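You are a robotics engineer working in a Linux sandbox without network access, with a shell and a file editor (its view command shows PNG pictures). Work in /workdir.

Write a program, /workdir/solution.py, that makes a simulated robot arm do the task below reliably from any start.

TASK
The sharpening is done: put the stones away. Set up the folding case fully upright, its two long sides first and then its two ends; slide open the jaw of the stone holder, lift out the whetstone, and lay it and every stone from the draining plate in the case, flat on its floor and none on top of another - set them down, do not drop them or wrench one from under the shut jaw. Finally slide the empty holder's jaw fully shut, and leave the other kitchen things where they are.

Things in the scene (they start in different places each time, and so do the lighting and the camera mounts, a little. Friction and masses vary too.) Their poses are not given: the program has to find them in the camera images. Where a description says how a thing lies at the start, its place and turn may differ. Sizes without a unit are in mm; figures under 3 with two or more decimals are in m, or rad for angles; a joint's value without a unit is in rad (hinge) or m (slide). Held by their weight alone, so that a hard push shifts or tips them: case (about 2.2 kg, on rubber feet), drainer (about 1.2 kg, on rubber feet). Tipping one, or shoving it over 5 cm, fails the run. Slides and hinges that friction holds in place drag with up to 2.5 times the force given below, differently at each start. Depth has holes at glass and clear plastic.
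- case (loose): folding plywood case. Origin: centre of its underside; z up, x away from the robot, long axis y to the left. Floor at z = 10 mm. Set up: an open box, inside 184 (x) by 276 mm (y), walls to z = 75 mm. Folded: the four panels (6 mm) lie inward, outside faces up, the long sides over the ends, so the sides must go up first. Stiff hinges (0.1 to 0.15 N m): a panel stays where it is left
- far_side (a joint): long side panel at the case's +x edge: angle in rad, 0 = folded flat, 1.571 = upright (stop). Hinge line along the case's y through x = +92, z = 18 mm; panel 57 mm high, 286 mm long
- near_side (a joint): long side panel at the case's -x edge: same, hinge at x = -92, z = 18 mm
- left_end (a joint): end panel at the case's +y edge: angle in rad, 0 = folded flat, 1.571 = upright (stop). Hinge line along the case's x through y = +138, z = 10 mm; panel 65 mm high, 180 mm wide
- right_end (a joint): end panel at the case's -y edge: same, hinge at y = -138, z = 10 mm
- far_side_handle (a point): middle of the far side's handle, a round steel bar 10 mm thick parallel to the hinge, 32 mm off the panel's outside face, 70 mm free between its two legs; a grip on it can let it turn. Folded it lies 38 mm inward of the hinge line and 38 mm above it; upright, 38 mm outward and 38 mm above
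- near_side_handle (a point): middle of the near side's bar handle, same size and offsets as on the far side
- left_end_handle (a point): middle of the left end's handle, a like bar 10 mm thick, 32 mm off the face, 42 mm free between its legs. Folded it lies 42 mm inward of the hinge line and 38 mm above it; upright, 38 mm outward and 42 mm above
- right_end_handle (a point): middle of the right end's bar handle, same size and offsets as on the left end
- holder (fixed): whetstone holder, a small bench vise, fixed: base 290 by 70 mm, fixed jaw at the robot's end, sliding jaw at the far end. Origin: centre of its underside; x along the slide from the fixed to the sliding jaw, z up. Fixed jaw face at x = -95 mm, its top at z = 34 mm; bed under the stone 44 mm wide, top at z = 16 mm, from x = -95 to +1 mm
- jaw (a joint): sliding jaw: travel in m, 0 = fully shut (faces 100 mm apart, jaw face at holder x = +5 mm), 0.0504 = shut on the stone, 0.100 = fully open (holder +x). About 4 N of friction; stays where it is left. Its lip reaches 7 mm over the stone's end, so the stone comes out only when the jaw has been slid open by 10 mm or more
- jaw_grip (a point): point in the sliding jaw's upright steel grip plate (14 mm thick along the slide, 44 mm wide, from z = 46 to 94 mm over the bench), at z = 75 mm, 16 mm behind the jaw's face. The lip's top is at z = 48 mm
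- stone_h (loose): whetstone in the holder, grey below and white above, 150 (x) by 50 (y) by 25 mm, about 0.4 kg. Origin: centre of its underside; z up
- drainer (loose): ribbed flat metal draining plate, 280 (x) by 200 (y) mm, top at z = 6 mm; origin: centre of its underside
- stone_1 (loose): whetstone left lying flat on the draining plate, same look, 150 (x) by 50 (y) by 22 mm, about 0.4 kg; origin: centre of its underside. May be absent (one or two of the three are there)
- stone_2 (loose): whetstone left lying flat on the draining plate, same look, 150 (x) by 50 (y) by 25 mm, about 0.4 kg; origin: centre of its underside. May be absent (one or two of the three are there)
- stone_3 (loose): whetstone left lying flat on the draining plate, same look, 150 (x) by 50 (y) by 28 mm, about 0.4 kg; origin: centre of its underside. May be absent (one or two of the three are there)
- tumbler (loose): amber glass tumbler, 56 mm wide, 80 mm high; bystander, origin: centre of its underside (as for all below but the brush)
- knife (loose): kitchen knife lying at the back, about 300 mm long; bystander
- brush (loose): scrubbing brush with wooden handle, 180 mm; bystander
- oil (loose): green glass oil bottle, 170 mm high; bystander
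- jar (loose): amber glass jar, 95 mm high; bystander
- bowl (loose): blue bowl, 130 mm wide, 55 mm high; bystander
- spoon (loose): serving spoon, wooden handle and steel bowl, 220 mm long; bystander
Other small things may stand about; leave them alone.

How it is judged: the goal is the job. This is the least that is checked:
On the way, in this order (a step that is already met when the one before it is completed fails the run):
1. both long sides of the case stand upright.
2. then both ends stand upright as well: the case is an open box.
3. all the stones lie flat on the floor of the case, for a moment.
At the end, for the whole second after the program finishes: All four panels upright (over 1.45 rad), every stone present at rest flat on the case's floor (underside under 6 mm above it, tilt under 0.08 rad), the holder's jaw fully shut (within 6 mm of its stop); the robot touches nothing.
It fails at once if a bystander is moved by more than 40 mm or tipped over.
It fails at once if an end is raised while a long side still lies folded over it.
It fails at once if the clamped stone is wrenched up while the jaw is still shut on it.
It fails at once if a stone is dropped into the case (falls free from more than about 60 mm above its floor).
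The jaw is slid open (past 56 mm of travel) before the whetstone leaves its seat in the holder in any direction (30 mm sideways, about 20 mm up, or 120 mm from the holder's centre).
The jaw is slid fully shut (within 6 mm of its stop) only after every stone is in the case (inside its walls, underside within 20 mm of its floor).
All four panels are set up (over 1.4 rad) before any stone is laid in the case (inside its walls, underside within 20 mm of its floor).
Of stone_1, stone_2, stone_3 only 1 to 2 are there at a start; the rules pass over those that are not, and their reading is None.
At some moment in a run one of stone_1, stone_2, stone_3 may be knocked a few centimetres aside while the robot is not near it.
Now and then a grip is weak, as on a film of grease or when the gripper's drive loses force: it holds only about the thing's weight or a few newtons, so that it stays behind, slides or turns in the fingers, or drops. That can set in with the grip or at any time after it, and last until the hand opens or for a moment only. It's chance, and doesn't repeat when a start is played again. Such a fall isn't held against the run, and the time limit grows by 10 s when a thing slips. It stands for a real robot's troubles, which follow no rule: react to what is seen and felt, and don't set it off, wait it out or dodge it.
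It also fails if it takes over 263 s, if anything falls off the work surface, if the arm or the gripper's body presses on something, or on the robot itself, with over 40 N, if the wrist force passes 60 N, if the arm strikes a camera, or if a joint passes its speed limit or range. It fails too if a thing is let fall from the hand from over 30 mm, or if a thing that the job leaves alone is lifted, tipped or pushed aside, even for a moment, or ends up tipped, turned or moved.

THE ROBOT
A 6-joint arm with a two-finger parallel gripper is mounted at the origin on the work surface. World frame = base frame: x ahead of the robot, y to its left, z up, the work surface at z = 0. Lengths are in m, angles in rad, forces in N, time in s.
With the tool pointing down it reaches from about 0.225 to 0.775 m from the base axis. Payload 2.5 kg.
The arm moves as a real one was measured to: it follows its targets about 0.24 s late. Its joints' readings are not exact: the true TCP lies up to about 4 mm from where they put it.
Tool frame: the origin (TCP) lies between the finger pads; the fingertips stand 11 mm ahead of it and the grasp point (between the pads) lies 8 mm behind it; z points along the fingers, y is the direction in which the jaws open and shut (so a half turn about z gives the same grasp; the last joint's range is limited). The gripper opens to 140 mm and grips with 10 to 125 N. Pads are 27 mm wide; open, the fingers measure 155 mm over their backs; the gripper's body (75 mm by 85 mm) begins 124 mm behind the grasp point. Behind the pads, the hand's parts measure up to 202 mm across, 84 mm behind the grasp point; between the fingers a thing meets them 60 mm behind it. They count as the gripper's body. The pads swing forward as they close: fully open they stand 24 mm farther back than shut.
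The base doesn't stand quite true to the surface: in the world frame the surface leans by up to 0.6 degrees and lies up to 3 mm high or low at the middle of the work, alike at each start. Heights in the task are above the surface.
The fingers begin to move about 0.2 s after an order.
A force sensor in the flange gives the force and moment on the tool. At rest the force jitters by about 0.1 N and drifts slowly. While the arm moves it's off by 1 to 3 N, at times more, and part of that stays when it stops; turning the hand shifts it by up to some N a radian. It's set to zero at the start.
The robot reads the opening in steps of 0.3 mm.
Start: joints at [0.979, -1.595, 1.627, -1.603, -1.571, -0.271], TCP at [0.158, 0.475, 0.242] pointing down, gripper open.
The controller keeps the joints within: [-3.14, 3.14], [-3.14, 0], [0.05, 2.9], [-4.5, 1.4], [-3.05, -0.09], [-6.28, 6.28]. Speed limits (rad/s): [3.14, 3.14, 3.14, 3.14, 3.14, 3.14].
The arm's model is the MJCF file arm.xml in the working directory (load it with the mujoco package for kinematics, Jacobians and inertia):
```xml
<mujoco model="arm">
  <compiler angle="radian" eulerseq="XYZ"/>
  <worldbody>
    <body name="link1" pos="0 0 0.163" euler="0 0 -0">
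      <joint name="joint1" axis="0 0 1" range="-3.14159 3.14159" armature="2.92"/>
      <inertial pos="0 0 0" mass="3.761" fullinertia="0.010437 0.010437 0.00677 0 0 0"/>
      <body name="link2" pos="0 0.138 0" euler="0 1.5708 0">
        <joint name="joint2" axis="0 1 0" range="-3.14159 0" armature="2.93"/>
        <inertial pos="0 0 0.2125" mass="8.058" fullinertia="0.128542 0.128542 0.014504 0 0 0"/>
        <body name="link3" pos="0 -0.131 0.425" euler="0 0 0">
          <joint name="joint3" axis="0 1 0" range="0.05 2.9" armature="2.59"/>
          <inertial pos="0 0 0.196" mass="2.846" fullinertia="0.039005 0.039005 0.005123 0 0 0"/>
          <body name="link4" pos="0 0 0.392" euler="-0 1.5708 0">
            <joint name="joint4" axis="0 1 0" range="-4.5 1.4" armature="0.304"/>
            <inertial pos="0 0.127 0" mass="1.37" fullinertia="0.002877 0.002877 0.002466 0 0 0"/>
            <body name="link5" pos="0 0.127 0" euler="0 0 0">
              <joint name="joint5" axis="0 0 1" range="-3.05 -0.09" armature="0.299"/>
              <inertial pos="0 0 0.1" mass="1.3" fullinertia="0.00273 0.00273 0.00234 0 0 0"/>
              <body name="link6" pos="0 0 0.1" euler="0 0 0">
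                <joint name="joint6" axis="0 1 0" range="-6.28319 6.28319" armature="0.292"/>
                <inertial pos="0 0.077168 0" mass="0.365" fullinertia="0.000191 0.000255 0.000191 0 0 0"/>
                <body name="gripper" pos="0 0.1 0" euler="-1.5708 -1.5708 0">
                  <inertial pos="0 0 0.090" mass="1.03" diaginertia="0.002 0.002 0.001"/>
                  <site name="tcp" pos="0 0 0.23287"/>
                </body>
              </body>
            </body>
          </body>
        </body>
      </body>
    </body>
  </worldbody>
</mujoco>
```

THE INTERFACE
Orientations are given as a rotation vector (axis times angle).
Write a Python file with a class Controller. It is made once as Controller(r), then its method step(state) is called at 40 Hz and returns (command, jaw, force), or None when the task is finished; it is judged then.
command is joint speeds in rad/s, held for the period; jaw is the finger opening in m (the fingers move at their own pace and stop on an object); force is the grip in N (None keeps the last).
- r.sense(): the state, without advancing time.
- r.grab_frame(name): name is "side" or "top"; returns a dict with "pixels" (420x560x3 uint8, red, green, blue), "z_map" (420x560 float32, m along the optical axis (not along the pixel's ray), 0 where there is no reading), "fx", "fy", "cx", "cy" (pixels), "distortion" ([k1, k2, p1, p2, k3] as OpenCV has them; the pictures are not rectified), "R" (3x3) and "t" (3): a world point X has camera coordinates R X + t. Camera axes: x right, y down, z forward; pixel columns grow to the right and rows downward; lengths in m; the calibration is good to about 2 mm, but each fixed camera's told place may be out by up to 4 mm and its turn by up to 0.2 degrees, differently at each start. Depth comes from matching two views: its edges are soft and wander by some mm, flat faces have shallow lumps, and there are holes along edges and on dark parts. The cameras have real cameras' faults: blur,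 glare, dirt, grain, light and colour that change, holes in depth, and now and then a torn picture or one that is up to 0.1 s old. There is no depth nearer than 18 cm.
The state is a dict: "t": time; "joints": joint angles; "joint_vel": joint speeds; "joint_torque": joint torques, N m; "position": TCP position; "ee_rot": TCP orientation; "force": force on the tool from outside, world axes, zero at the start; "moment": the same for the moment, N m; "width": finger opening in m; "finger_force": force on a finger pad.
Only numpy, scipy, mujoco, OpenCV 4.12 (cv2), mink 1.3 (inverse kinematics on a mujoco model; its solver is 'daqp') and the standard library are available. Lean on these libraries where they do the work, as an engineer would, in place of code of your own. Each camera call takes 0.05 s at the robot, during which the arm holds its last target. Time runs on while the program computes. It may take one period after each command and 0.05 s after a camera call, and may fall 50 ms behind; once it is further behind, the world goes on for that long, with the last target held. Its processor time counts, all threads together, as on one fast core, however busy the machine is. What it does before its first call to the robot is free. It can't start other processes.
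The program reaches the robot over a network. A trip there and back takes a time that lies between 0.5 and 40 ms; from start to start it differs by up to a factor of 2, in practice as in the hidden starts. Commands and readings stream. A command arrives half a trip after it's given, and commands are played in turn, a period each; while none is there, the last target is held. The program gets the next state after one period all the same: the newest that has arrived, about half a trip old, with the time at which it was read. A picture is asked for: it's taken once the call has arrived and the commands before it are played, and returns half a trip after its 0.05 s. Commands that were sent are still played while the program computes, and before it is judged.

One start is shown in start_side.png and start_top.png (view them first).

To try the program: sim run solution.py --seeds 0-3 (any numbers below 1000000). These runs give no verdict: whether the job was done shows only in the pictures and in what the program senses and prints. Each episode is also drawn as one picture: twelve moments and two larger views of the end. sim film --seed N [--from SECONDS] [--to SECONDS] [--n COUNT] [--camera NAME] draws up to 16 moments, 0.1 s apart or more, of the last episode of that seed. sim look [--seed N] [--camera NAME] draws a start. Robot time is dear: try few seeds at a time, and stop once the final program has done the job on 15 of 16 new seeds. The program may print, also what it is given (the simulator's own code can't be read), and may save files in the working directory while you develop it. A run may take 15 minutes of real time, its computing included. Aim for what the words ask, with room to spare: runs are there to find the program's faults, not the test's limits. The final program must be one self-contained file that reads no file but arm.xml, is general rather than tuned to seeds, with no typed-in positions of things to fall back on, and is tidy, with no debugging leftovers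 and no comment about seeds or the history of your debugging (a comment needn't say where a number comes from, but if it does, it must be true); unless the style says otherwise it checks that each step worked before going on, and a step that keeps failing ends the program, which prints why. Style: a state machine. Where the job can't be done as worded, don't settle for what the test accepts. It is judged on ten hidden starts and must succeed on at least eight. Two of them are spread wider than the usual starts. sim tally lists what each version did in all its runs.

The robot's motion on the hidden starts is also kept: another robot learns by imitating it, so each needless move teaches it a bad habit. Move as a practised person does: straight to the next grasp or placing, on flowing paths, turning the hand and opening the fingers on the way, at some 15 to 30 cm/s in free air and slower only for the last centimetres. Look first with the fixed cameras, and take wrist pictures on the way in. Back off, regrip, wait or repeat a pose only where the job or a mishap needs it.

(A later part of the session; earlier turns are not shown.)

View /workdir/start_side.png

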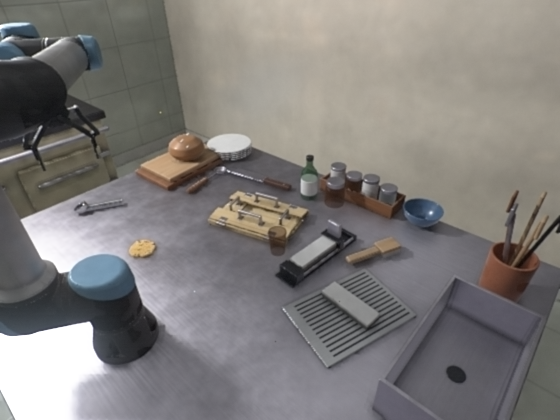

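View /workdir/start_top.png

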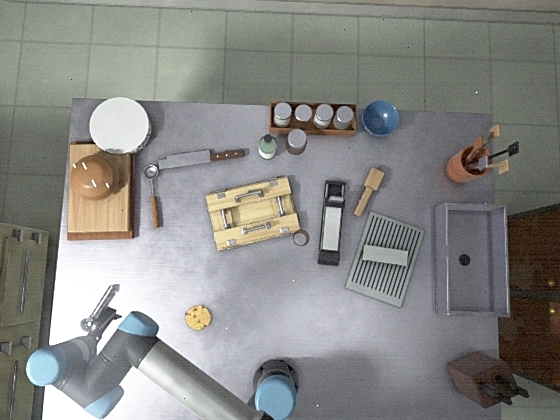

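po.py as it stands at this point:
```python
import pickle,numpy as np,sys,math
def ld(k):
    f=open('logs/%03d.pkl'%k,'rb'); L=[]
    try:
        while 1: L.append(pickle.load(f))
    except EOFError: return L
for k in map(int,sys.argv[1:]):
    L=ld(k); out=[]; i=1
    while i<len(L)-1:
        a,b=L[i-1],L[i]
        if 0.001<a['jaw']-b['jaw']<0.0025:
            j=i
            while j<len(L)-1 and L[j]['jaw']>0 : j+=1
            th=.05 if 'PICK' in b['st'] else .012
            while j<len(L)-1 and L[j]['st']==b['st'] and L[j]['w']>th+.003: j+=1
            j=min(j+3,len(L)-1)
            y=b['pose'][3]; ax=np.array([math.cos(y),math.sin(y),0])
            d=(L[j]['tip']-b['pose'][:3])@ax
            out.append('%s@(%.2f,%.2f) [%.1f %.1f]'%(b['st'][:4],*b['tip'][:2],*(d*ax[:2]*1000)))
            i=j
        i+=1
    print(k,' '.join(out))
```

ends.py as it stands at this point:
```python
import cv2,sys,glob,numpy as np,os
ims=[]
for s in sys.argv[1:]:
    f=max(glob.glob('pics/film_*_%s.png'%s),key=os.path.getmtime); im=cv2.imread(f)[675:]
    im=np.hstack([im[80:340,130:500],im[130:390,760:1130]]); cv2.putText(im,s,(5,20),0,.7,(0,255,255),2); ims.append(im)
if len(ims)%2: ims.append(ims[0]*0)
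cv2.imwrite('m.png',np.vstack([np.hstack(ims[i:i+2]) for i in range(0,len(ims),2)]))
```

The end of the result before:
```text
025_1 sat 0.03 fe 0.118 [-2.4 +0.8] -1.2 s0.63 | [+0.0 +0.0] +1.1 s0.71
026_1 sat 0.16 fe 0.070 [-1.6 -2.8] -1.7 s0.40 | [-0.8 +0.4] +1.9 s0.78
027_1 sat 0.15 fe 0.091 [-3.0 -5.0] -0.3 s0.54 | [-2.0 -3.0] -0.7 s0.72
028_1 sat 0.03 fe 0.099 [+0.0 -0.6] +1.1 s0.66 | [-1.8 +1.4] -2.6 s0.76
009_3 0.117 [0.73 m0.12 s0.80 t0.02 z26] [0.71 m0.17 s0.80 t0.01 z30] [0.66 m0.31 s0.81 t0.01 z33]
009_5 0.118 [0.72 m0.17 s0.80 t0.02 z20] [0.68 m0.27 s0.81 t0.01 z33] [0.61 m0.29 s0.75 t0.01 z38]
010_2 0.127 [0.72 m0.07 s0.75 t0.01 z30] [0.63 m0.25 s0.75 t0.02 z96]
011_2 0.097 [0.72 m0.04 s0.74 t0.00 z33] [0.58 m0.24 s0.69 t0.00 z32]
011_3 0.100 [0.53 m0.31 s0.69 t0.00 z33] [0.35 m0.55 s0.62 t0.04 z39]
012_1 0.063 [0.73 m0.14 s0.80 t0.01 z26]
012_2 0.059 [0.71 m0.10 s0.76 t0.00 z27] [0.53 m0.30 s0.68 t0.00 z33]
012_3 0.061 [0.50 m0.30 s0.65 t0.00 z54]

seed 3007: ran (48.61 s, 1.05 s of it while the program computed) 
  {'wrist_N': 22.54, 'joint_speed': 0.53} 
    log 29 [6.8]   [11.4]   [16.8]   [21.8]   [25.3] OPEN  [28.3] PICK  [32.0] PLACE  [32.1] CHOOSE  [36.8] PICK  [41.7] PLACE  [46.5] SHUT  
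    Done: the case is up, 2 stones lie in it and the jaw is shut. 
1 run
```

```bash
cd /workdir && python po.py 29; md5sum solution.py; sim run solution.py --seeds 4000-4007 | grep -v -e drawn -e printed | sed 's/peaks.*{/{/'; python ends.py 4000 4001 4002 4003 4004 4005 4006 4007
```

View /workdir/m.png

```text
29 RAIS@(0.44,0.29) [1.0 0.3] RAIS@(0.55,0.32) [-0.2 -0.1] RAIS@(0.47,0.39) [-0.2 0.6] RAIS@(0.52,0.21) [-0.0 0.0] OPEN@(0.59,0.00) [-0.8 0.1] PICK@(0.50,0.02) [-0.2 -1.1] PICK@(0.58,-0.36) [0.5 -1.3] SHUT@(0.61,-0.00) [-0.2 0.0]
057339a15556a76ba423ac7a60c5e2ba  solution.py
seed 4000: ran (47.75 s, 0.9 s of it while the program computed)
  {'wrist_N': 26.14, 'joint_speed': 0.51}
    Done: the case is up, 2 stones lie in it and the jaw is shut.
seed 4001: ran (49.08 s, 0.97 s of it while the program computed)
  {'wrist_N': 23.84, 'joint_speed': 0.5}
    Done: the case is up, 2 stones lie in it and the jaw is shut.
seed 4002: ran (58.48 s, 1.18 s of it while the program computed)
  {'wrist_N': 23.06, 'joint_speed': 0.49}
    Done: the case is up, 3 stones lie in it and the jaw is shut.
seed 4003: ran (53.93 s, 1.1 s of it while the program computed)
  {'wrist_N': 21.44, 'joint_speed': 0.5}
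    PICK_STONE: a stone has moved or the fingers struck it
    Done: the case is up, 2 stones lie in it and the jaw is shut.
seed 4004: ran (56.34 s, 1.16 s of it while the program computed)
  {'wrist_N': 22.64, 'joint_speed': 0.5}
    Done: the case is up, 3 stones lie in it and the jaw is shut.
seed 4005: ran (49.16 s, 0.98 s of it while the program computed)
  {'wrist_N': 23.27, 'joint_speed': 0.49}
    Done: the case is up, 2 stones lie in it and the jaw is shut.
seed 4006: ran (48.36 s, 1.1 s of it while the program computed)
  {'wrist_N': 21.53, 'joint_speed': 0.54}
    Done: the case is up, 2 stones lie in it and the jaw is shut.
seed 4007: ran (47.33 s, 0.97 s of it while the program computed)
  {'wrist_N': 25.17, 'joint_speed': 0.55}
    Done: the case is up, 2 stones lie in it and the jaw is shut.
8 run
```

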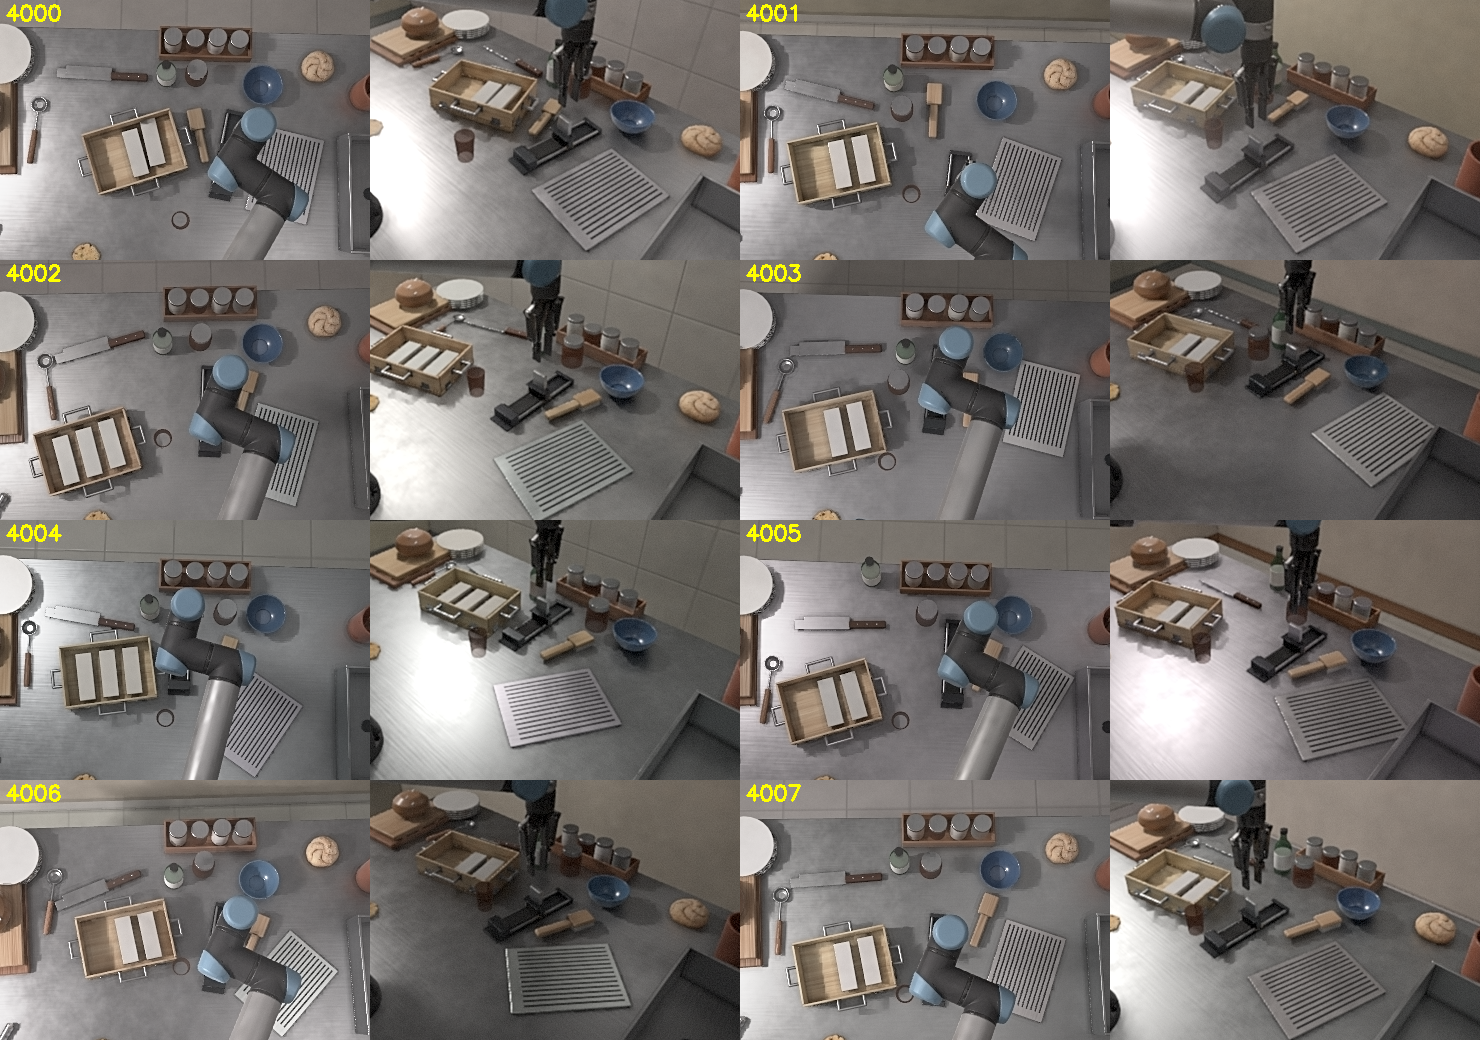

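```bash
cd /workdir && sim film --seed 4003 --from 31 --to 42 --n 12 --camera top; sim film --seed 4000 --from 38 --to 47.7 --n 8 --camera top; sim run solution.py --seeds 4008-4015 | grep -v -e drawn -e printed | sed 's/peaks.*{/{/'; python ends.py 4008 4009 4010 4011 4012 4013 4014 4015
```

View /workdir/m.png

```text
picture: /workdir/pics/part_4_4003.png
picture: /workdir/pics/part_5_4000.png
seed 4008: ran (47.11 s, 1.02 s of it while the program computed)
  {'wrist_N': 23.48, 'joint_speed': 0.49}
    Done: the case is up, 2 stones lie in it and the jaw is shut.
seed 4009: ran (59.04 s, 1.23 s of it while the program computed)
  {'wrist_N': 21.89, 'joint_speed': 0.48}
    Done: the case is up, 3 stones lie in it and the jaw is shut.
seed 4010: ran (59.28 s, 1.18 s of it while the program computed)
  {'wrist_N': 24.24, 'joint_speed': 0.48}
    Done: the case is up, 3 stones lie in it and the jaw is shut.
seed 4011: ran (48.55 s, 1.02 s of it while the program computed)
  {'wrist_N': 26.08, 'joint_speed': 0.53}
    Done: the case is up, 2 stones lie in it and the jaw is shut.
seed 4012: ran (49.21 s, 1.01 s of it while the program computed)
  {'wrist_N': 28.27, 'joint_speed': 0.56}
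    Done: the case is up, 2 stones lie in it and the jaw is shut.
seed 4013: ran (48.56 s, 0.97 s of it while the program computed)
  {'wrist_N': 23.02, 'joint_speed': 0.49}
    Done: the case is up, 2 stones lie in it and the jaw is shut.
seed 4014: ran (59.03 s, 1.23 s of it while the program computed)
  {'wrist_N': 22.73, 'joint_speed': 0.55}
    Done: the case is up, 3 stones lie in it and the jaw is shut.
seed 4015: ran (57.68 s, 1.23 s of it while the program computed)
  {'wrist_N': 21.39, 'joint_speed': 0.56}
    Done: the case is up, 3 stones lie in it and the jaw is shut.
8 run
```

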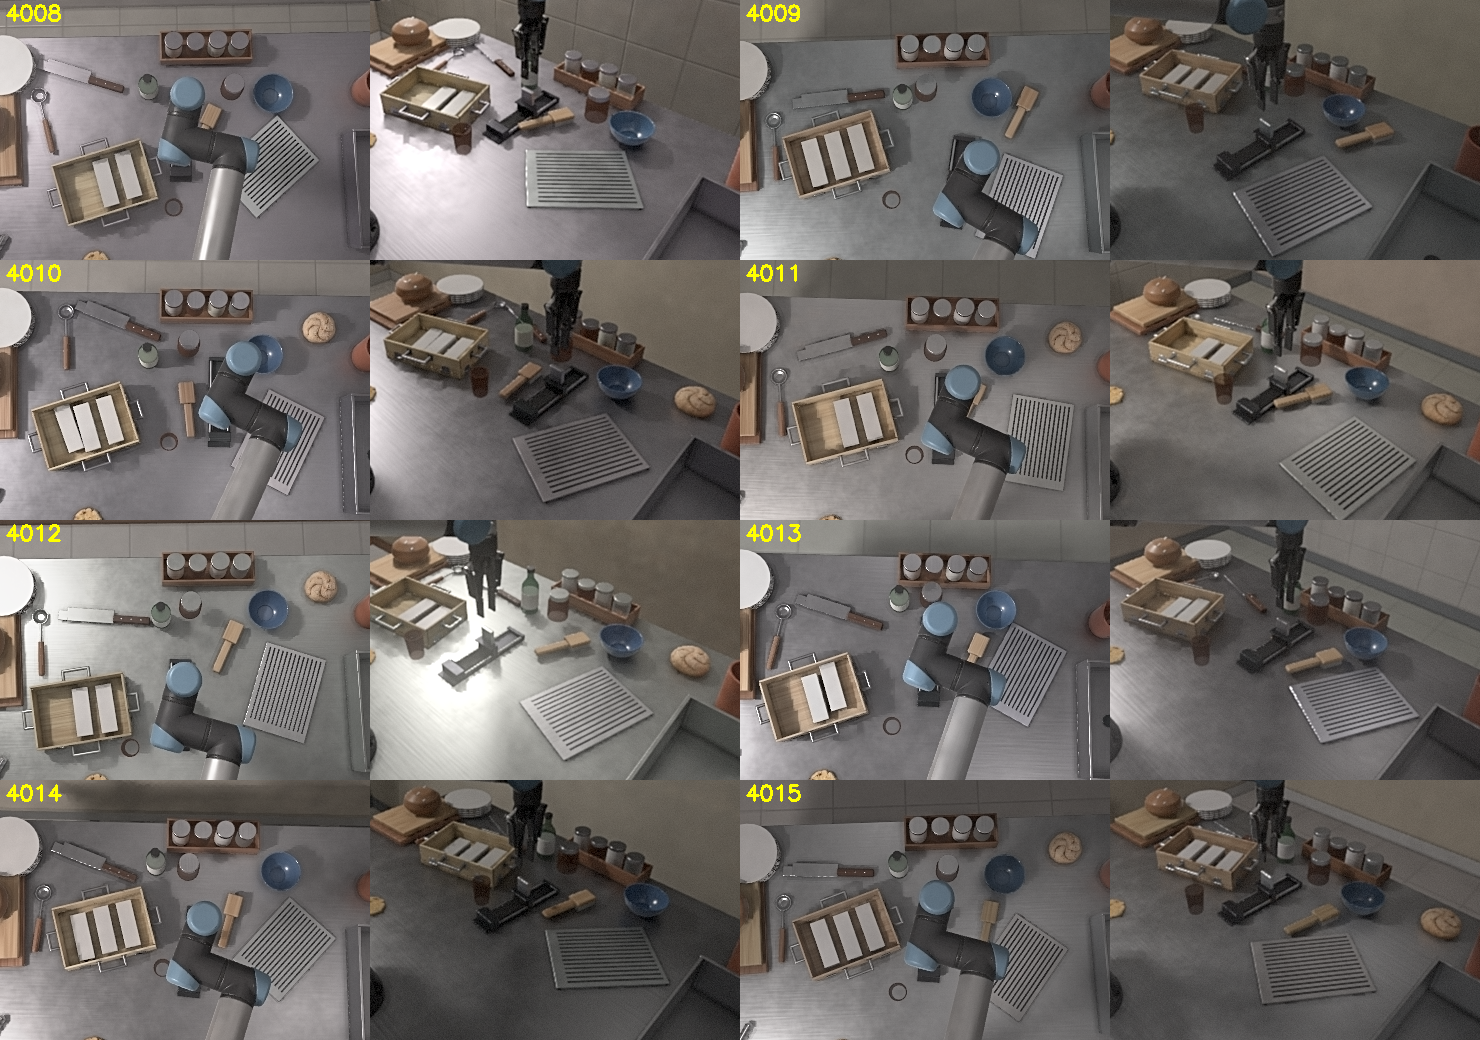

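View /workdir/pics/part_4_4003.png

View /workdir/pics/part_5_4000.png

```bash
cd /workdir && md5sum solution.py; sim tally | tail -30; awk 'length>120' solution.py; grep -n -i -e seed -e debug -e 'open(' solution.py; python -m pyflakes solution.py 2>&1 | head; sim film --seed 4010 --from 48 --to 59 --n 8 --camera top;  sim film --seed 4013 --from 40 --to 48 --n 8 --camera top
```

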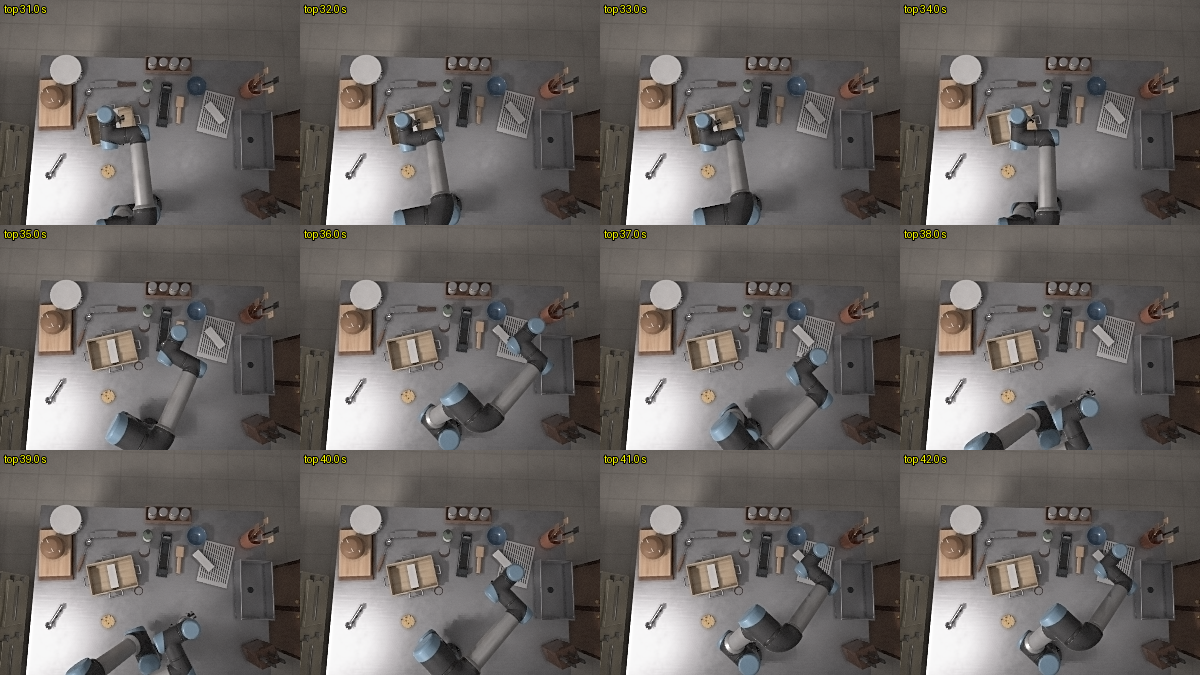

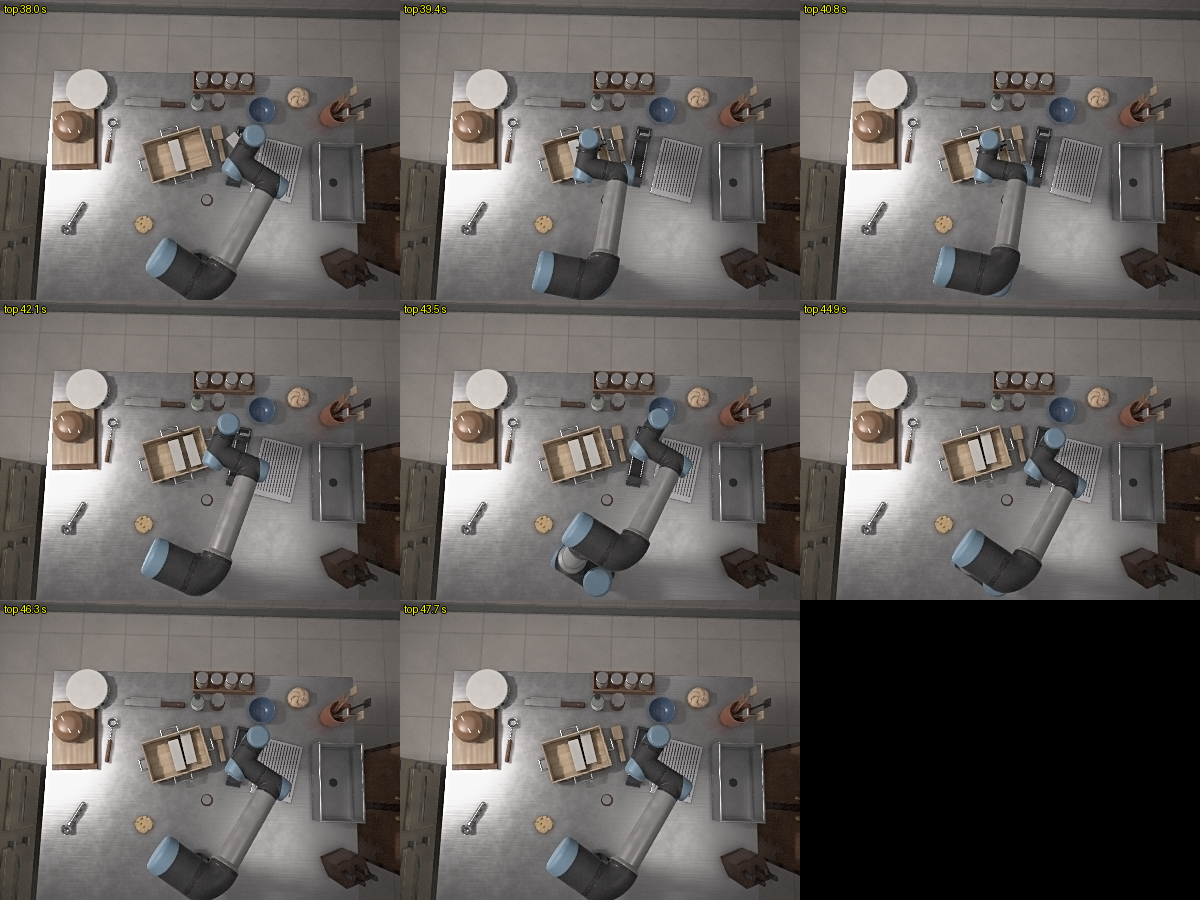

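```text
057339a15556a76ba423ac7a60c5e2ba  solution.py
versions 1-9: 39 runs
version 10, devinj.py: 4 runs, on seeds 8-11; peak wrist force 38 N, highest fall 98 mm, largest shift of a thing to be left alone 3 mm
version 11, dev.py: 8 runs, on seeds 12-19; peak wrist force 30 N, highest fall 0 mm, largest shift of a thing to be left alone 0 mm
version 12, dev.py: 2 runs, on seeds 17,19; peak wrist force 23 N, highest fall 0 mm, largest shift of a thing to be left alone 0 mm
version 13, surv.py: 60 runs, on seeds 100-159; peak wrist force 0 N, highest fall 0 mm, largest shift of a thing to be left alone 0 mm
version 14, devinj.py: 1 runs, on seeds 20; peak wrist force 26 N, highest fall 0 mm, largest shift of a thing to be left alone 0 mm
version 15, solution.py: 8 runs, on seeds 1000-1007; peak wrist force 33 N, highest fall 0 mm, largest shift of a thing to be left alone 0 mm
version 16, solution.py: 8 runs, on seeds 2000-2007; peak wrist force 38 N, highest fall 1 mm, largest shift of a thing to be left alone 0 mm
version 17, dev.py: 2 runs, on seeds 2002,2007; peak wrist force 38 N, highest fall 0 mm, largest shift of a thing to be left alone 0 mm
version 18, solution.py: 9 runs, on seeds 2007,3000-3007; peak wrist force 34 N, highest fall 0 mm, largest shift of a thing to be left alone 0 mm
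version 19, dev.py: 3 runs, on seeds 3002,3005,3007; peak wrist force 22 N, highest fall 0 mm, largest shift of a thing to be left alone 0 mm
version 20, dev.py: 1 runs, on seeds 3007; peak wrist force 22 N, highest fall 0 mm, largest shift of a thing to be left alone 0 mm
version 21, solution.py as it stands: 16 runs, on seeds 4000-4015; peak wrist force 28 N, highest fall 1 mm, largest shift of a thing to be left alone 3 mm
picture: /workdir/pics/part_6_4010.png
picture: /workdir/pics/part_7_4013.png
```

```bash
cd /workdir && sim tally --help 2>&1 | head -20; sim --help 2>&1 | head -30; ls pics | grep 40[01]; cat ends.py
```

View /workdir/pics/part_6_4010.png

View /workdir/pics/part_7_4013.png

```text
usage: sim tally [-h] [program]

positional arguments:
  program

options:
  -h, --help  show this help message and exit
usage: sim [-h] {run,look,film,tally} ...

positional arguments:
  {run,look,film,tally}

options:
  -h, --help            show this help message and exit
film_153_4000.png
film_153_4001.png
film_153_4002.png
film_153_4003.png
film_153_4004.png
film_153_4005.png
film_153_4006.png
film_153_4007.png
film_161_4008.png
film_161_4009.png
film_161_4010.png
film_161_4011.png
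film_161_4012.png
film_161_4013.png
film_161_4014.png
film_161_4015.png
part_4_4003.png
part_5_4000.png
part_6_4010.png
part_7_4013.png
import cv2,sys,glob,numpy as np,os
ims=[]
for s in sys.argv[1:]:
    f=max(glob.glob('pics/film_*_%s.png'%s),key=os.path.getmtime); im=cv2.imread(f)[675:]
    im=np.hstack([im[80:340,130:500],im[130:390,760:1130]]); cv2.putText(im,s,(5,20),0,.7,(0,255,255),2); ims.append(im)
if len(ims)%2: ims.append(ims[0]*0)
cv2.imwrite('m.png',np.vstack([np.hstack(ims[i:i+2]) for i in range(0,len(ims),2)]))
```

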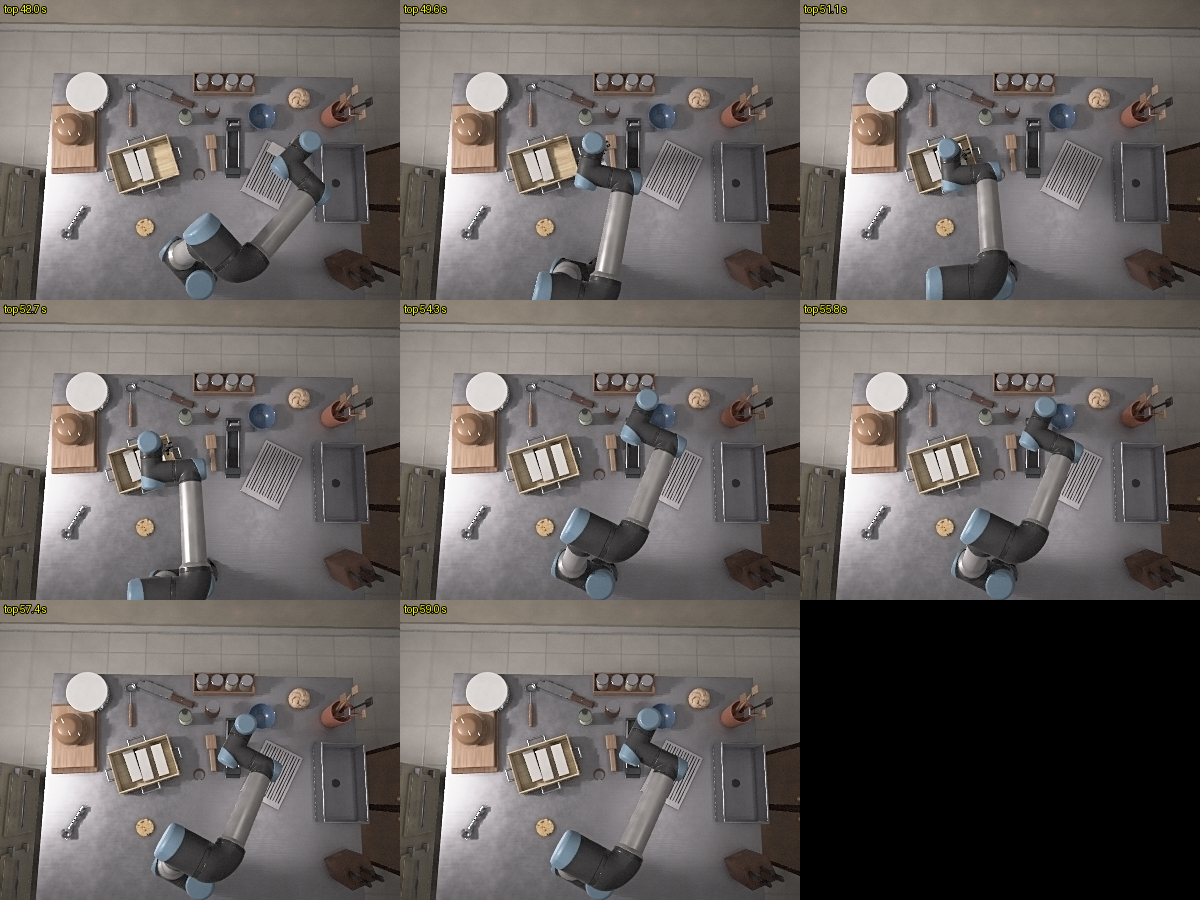

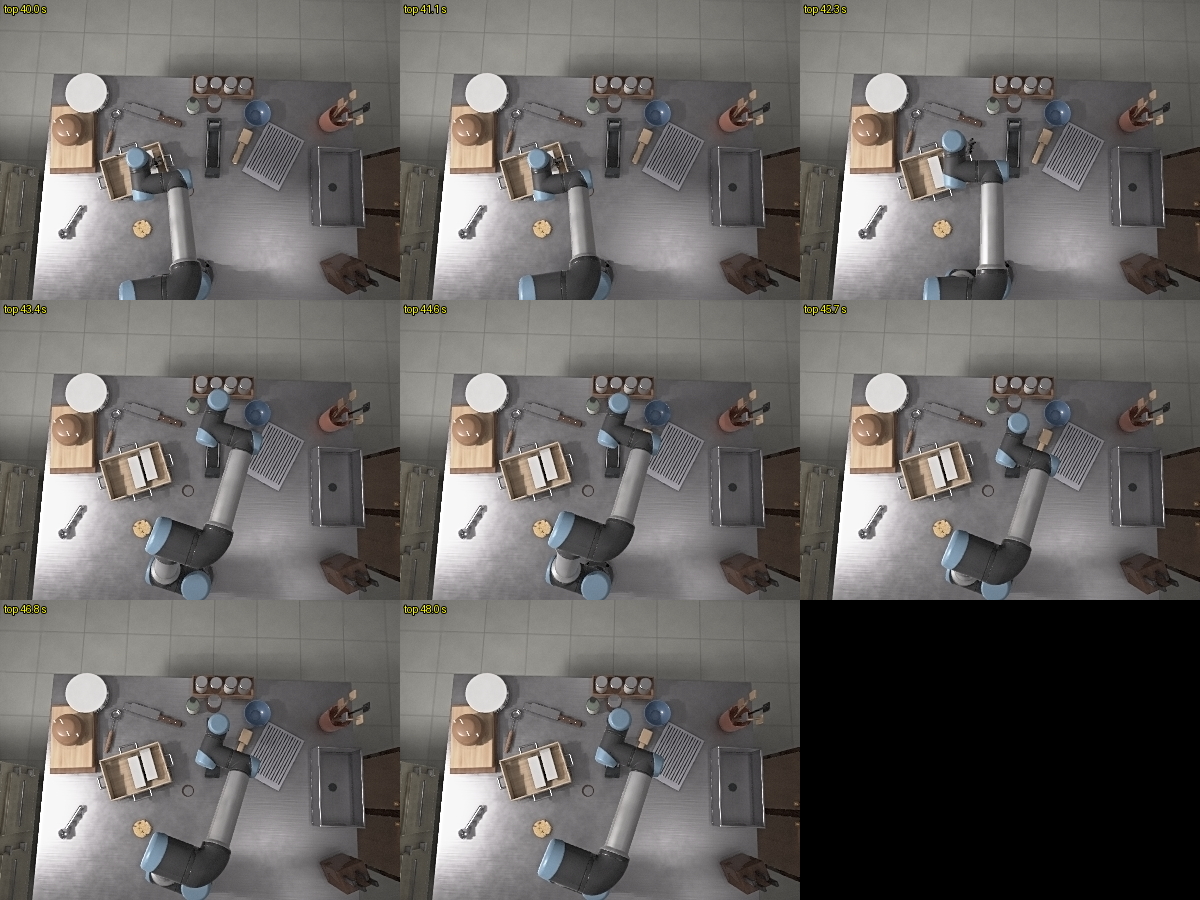

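```bash
cd /workdir && mkdir -p dif && for s in $(seq 4000 4015); do for c in top side; do p=$(sim film --seed $s --n 2 --camera $c | sed 's/picture: //'); cp $p dif/${s}_$c.png; done; done; python -c "
import cv2;print(cv2.imread('dif/4000_top.png').shape)"
```

View /workdir/dif/4008_top.png

```text
(450, 1200, 3)
```

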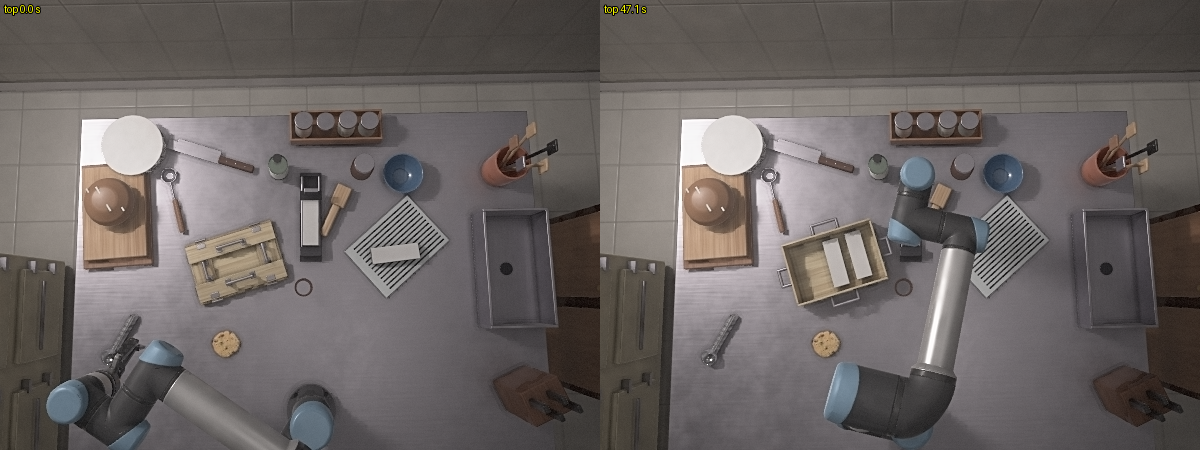

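```bash
cd /workdir && cat > df.py <<'E'
import cv2,numpy as np,sys
for c,sl in (('top',np.s_[110:350,120:490]),('side',np.s_[130:370,130:500])):
    T=[]
    for s in range(4000,4016):
        im=cv2.imread('dif/%d_%s.png'%(s,c),0).astype(np.float32); a,b=im[:,:600],im[:,600:]
        d=np.log(b+10)-np.log(a+10); d-=cv2.GaussianBlur(d,(0,0),4)
        t=cv2.cvtColor(np.clip(128+300*d,0,255).astype(np.uint8)[sl],cv2.COLOR_GRAY2BGR); cv2.putText(t,str(s),(5,20),0,.7,(0,255,255),2); T.append(t)
    cv2.imwrite('m.png' if c=='top' else 'm2.png',np.vstack([np.hstack(T[i:i+4]) for i in range(0,16,4)]))
E
python df.py
```

View /workdir/m.png

View /workdir/m2.png

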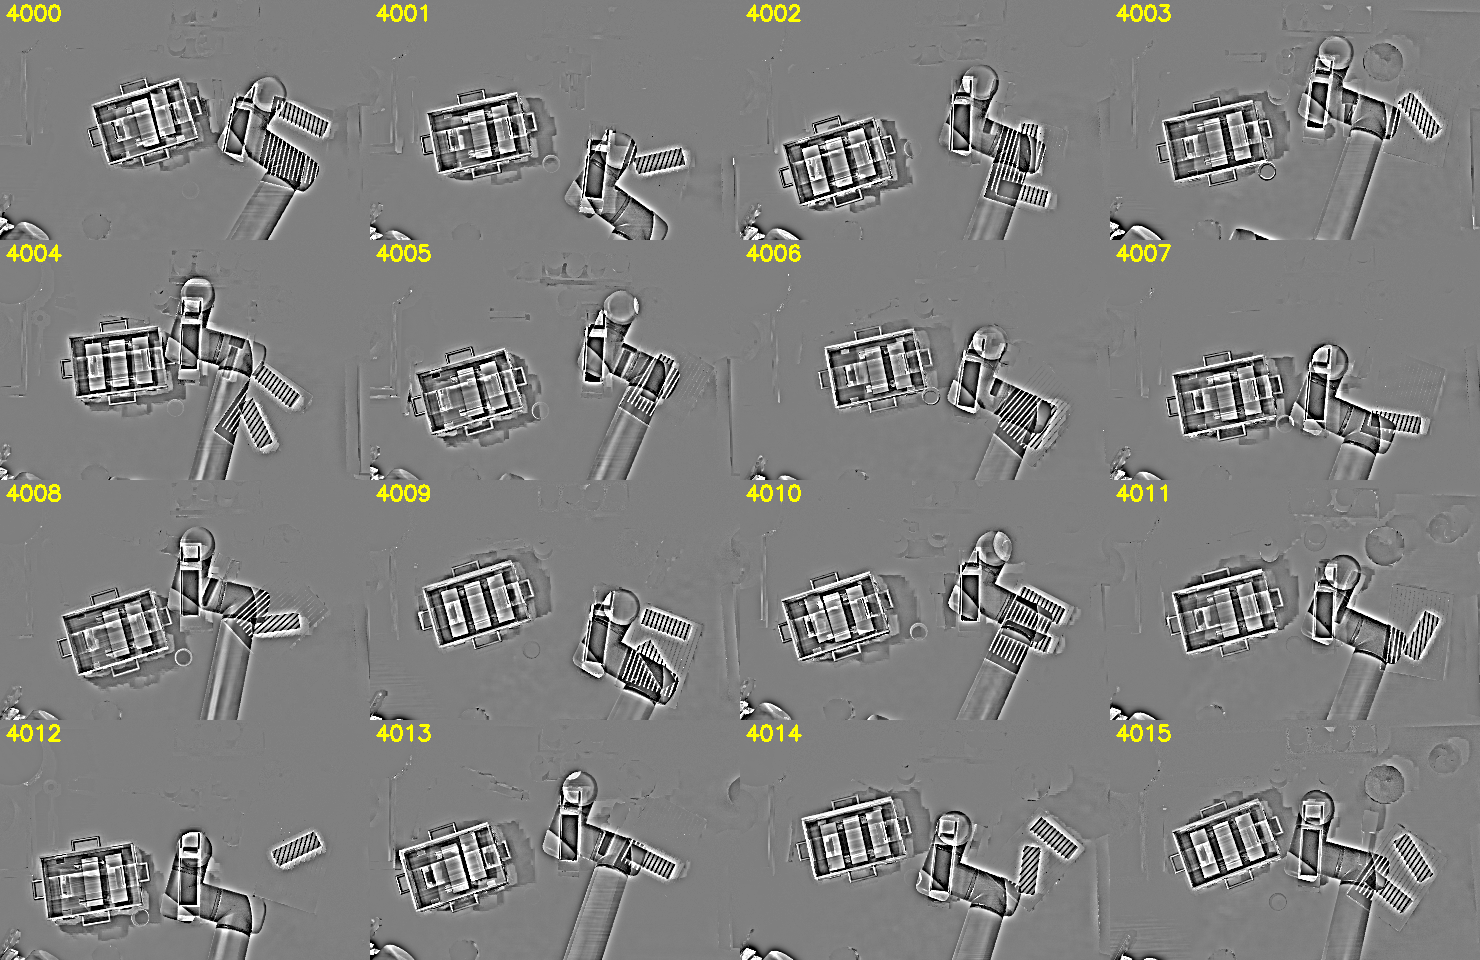

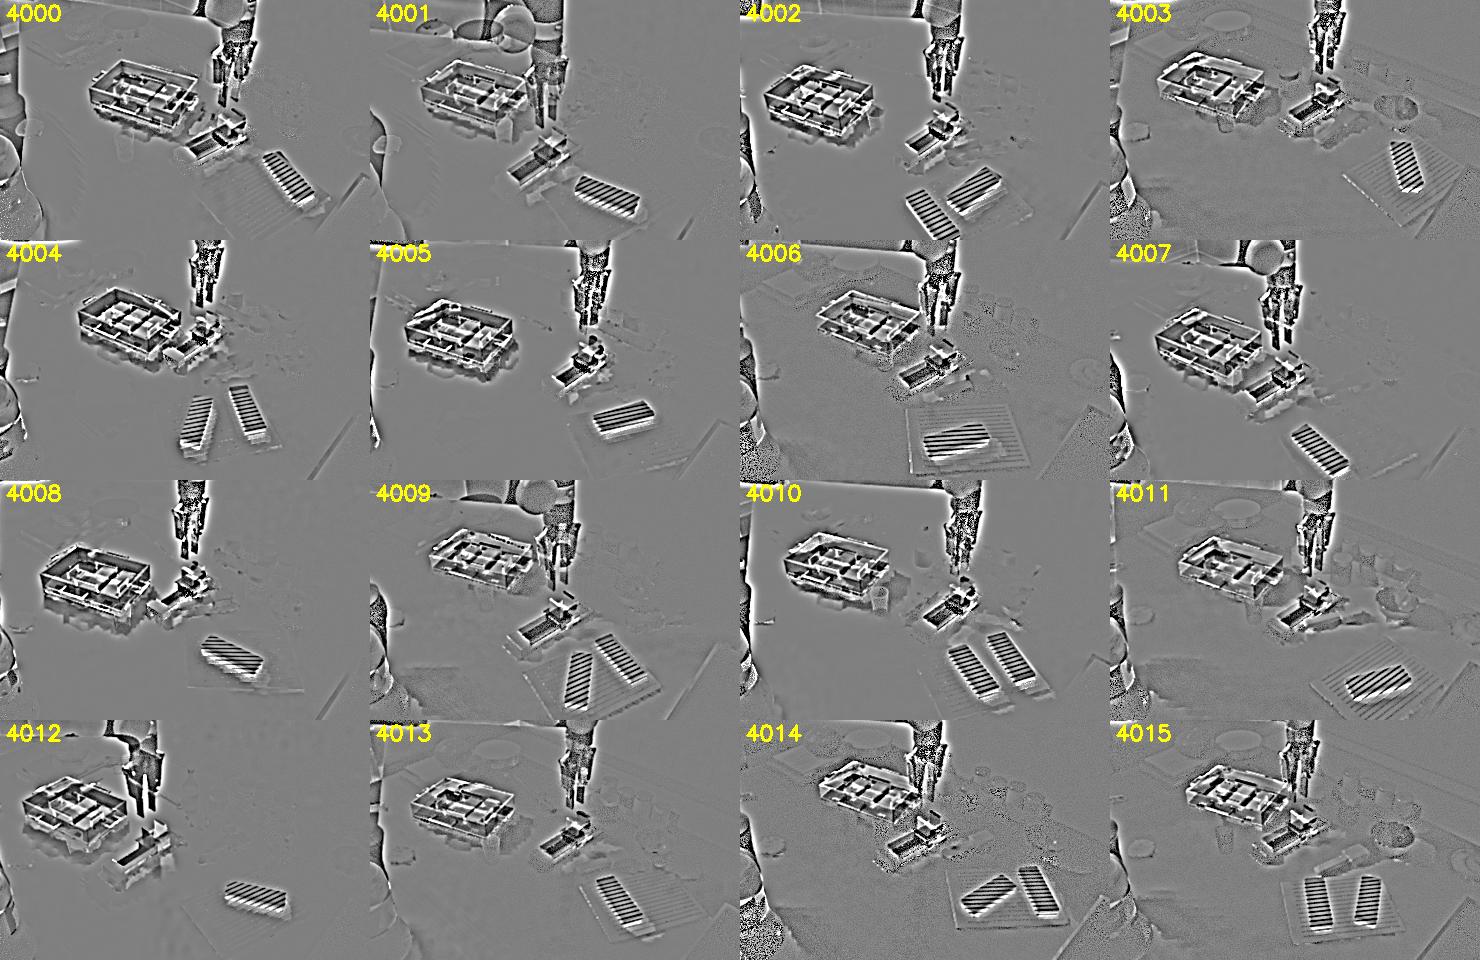

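```bash
cd /workdir && cat > df2.py <<'E'
import cv2,numpy as np
R=[]
for s,c,x,y in ((4011,'side',340,265),(4003,'top',277,281),(4003,'side',245,250),(4008,'side',310,250)):
    im=cv2.imread('dif/%d_%s.png'%(s,c)).astype(np.float32); a,b=im[y-30:y+30,x-45:x+45],im[y-30:y+30,600+x-45:600+x+45]
    a,b=a*110/a.mean(),b*110/b.mean()
    R.append(cv2.resize(np.clip(np.hstack([a,b,128+2*(b-a)]),0,255).astype(np.uint8),None,fx=5,fy=5,interpolation=cv2.INTER_CUBIC))
cv2.imwrite('m.png',np.vstack(R))
E
python df2.py
```

View /workdir/m.png

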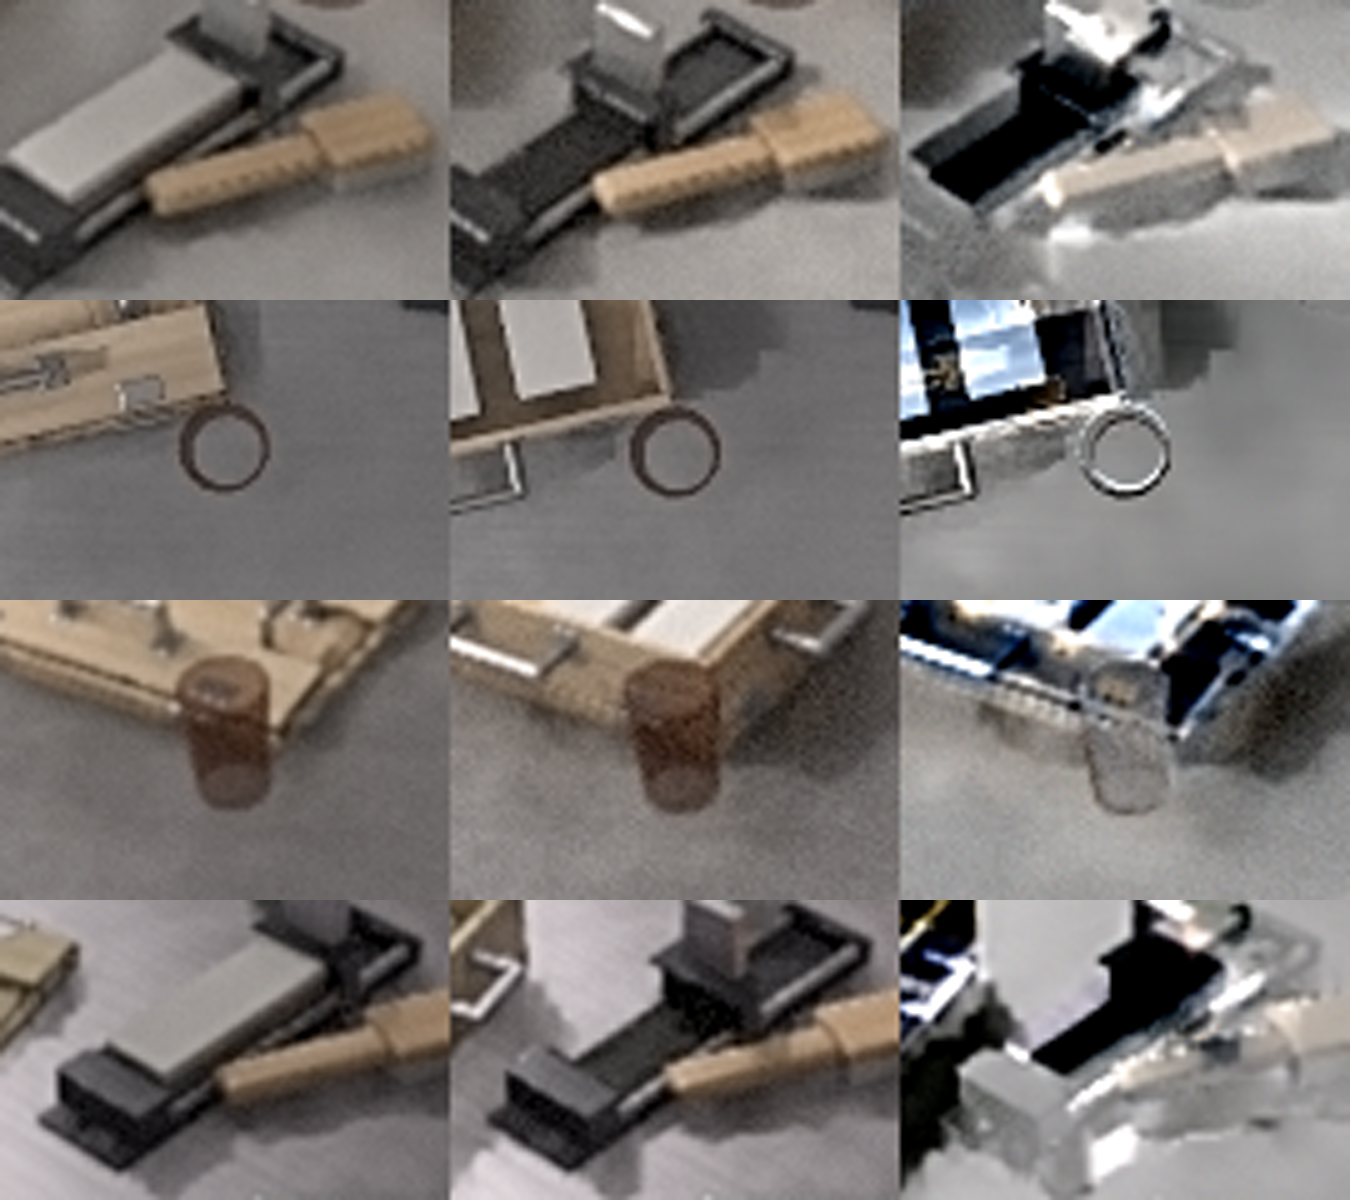

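```bash
cd /workdir && cat > tf.py <<'E'
import cv2,numpy as np,subprocess
def fr(s,t0,t1,c):
    p=subprocess.run(f'sim film --seed {s} --from {t0} --to {t1} --n 2 --camera {c}',shell=True,capture_output=True,text=True).stdout.split()[-1]
    im=cv2.imread(p); return [im[:,:600],im[:,600:]]
def tile(im,x,y,t):
    a=im[y-35:y+35,x-45:x+45].astype(np.float32); a=cv2.resize(np.clip(a*110/a.mean(),0,255).astype(np.uint8),None,fx=4,fy=4,interpolation=cv2.INTER_CUBIC)
    cv2.putText(a,t,(5,20),0,.6,(0,255,255),2); return a
T=[]
for a,b in((3.5,5.5),(6.0,6.5),(7.2,10),(12.5,22)):
    for im,t in zip(fr(4003,a,b,'side'),(a,b)): T.append(tile(im,235,245,str(t)))
for s,x,y,ts in((4008,310,235,((26.3,26.8),)),(4011,330,250,((26.8,27.4),))):
    for a,b in ts:
        for im,t in zip(fr(s,a,b,'side'),(a,b)): T.append(tile(im,x,y,f'{s} {t}'))
cv2.imwrite('m.png',np.vstack([np.hstack(T[i:i+4]) for i in range(0,len(T),4)]))
E
python tf.py
```

View /workdir/m.png

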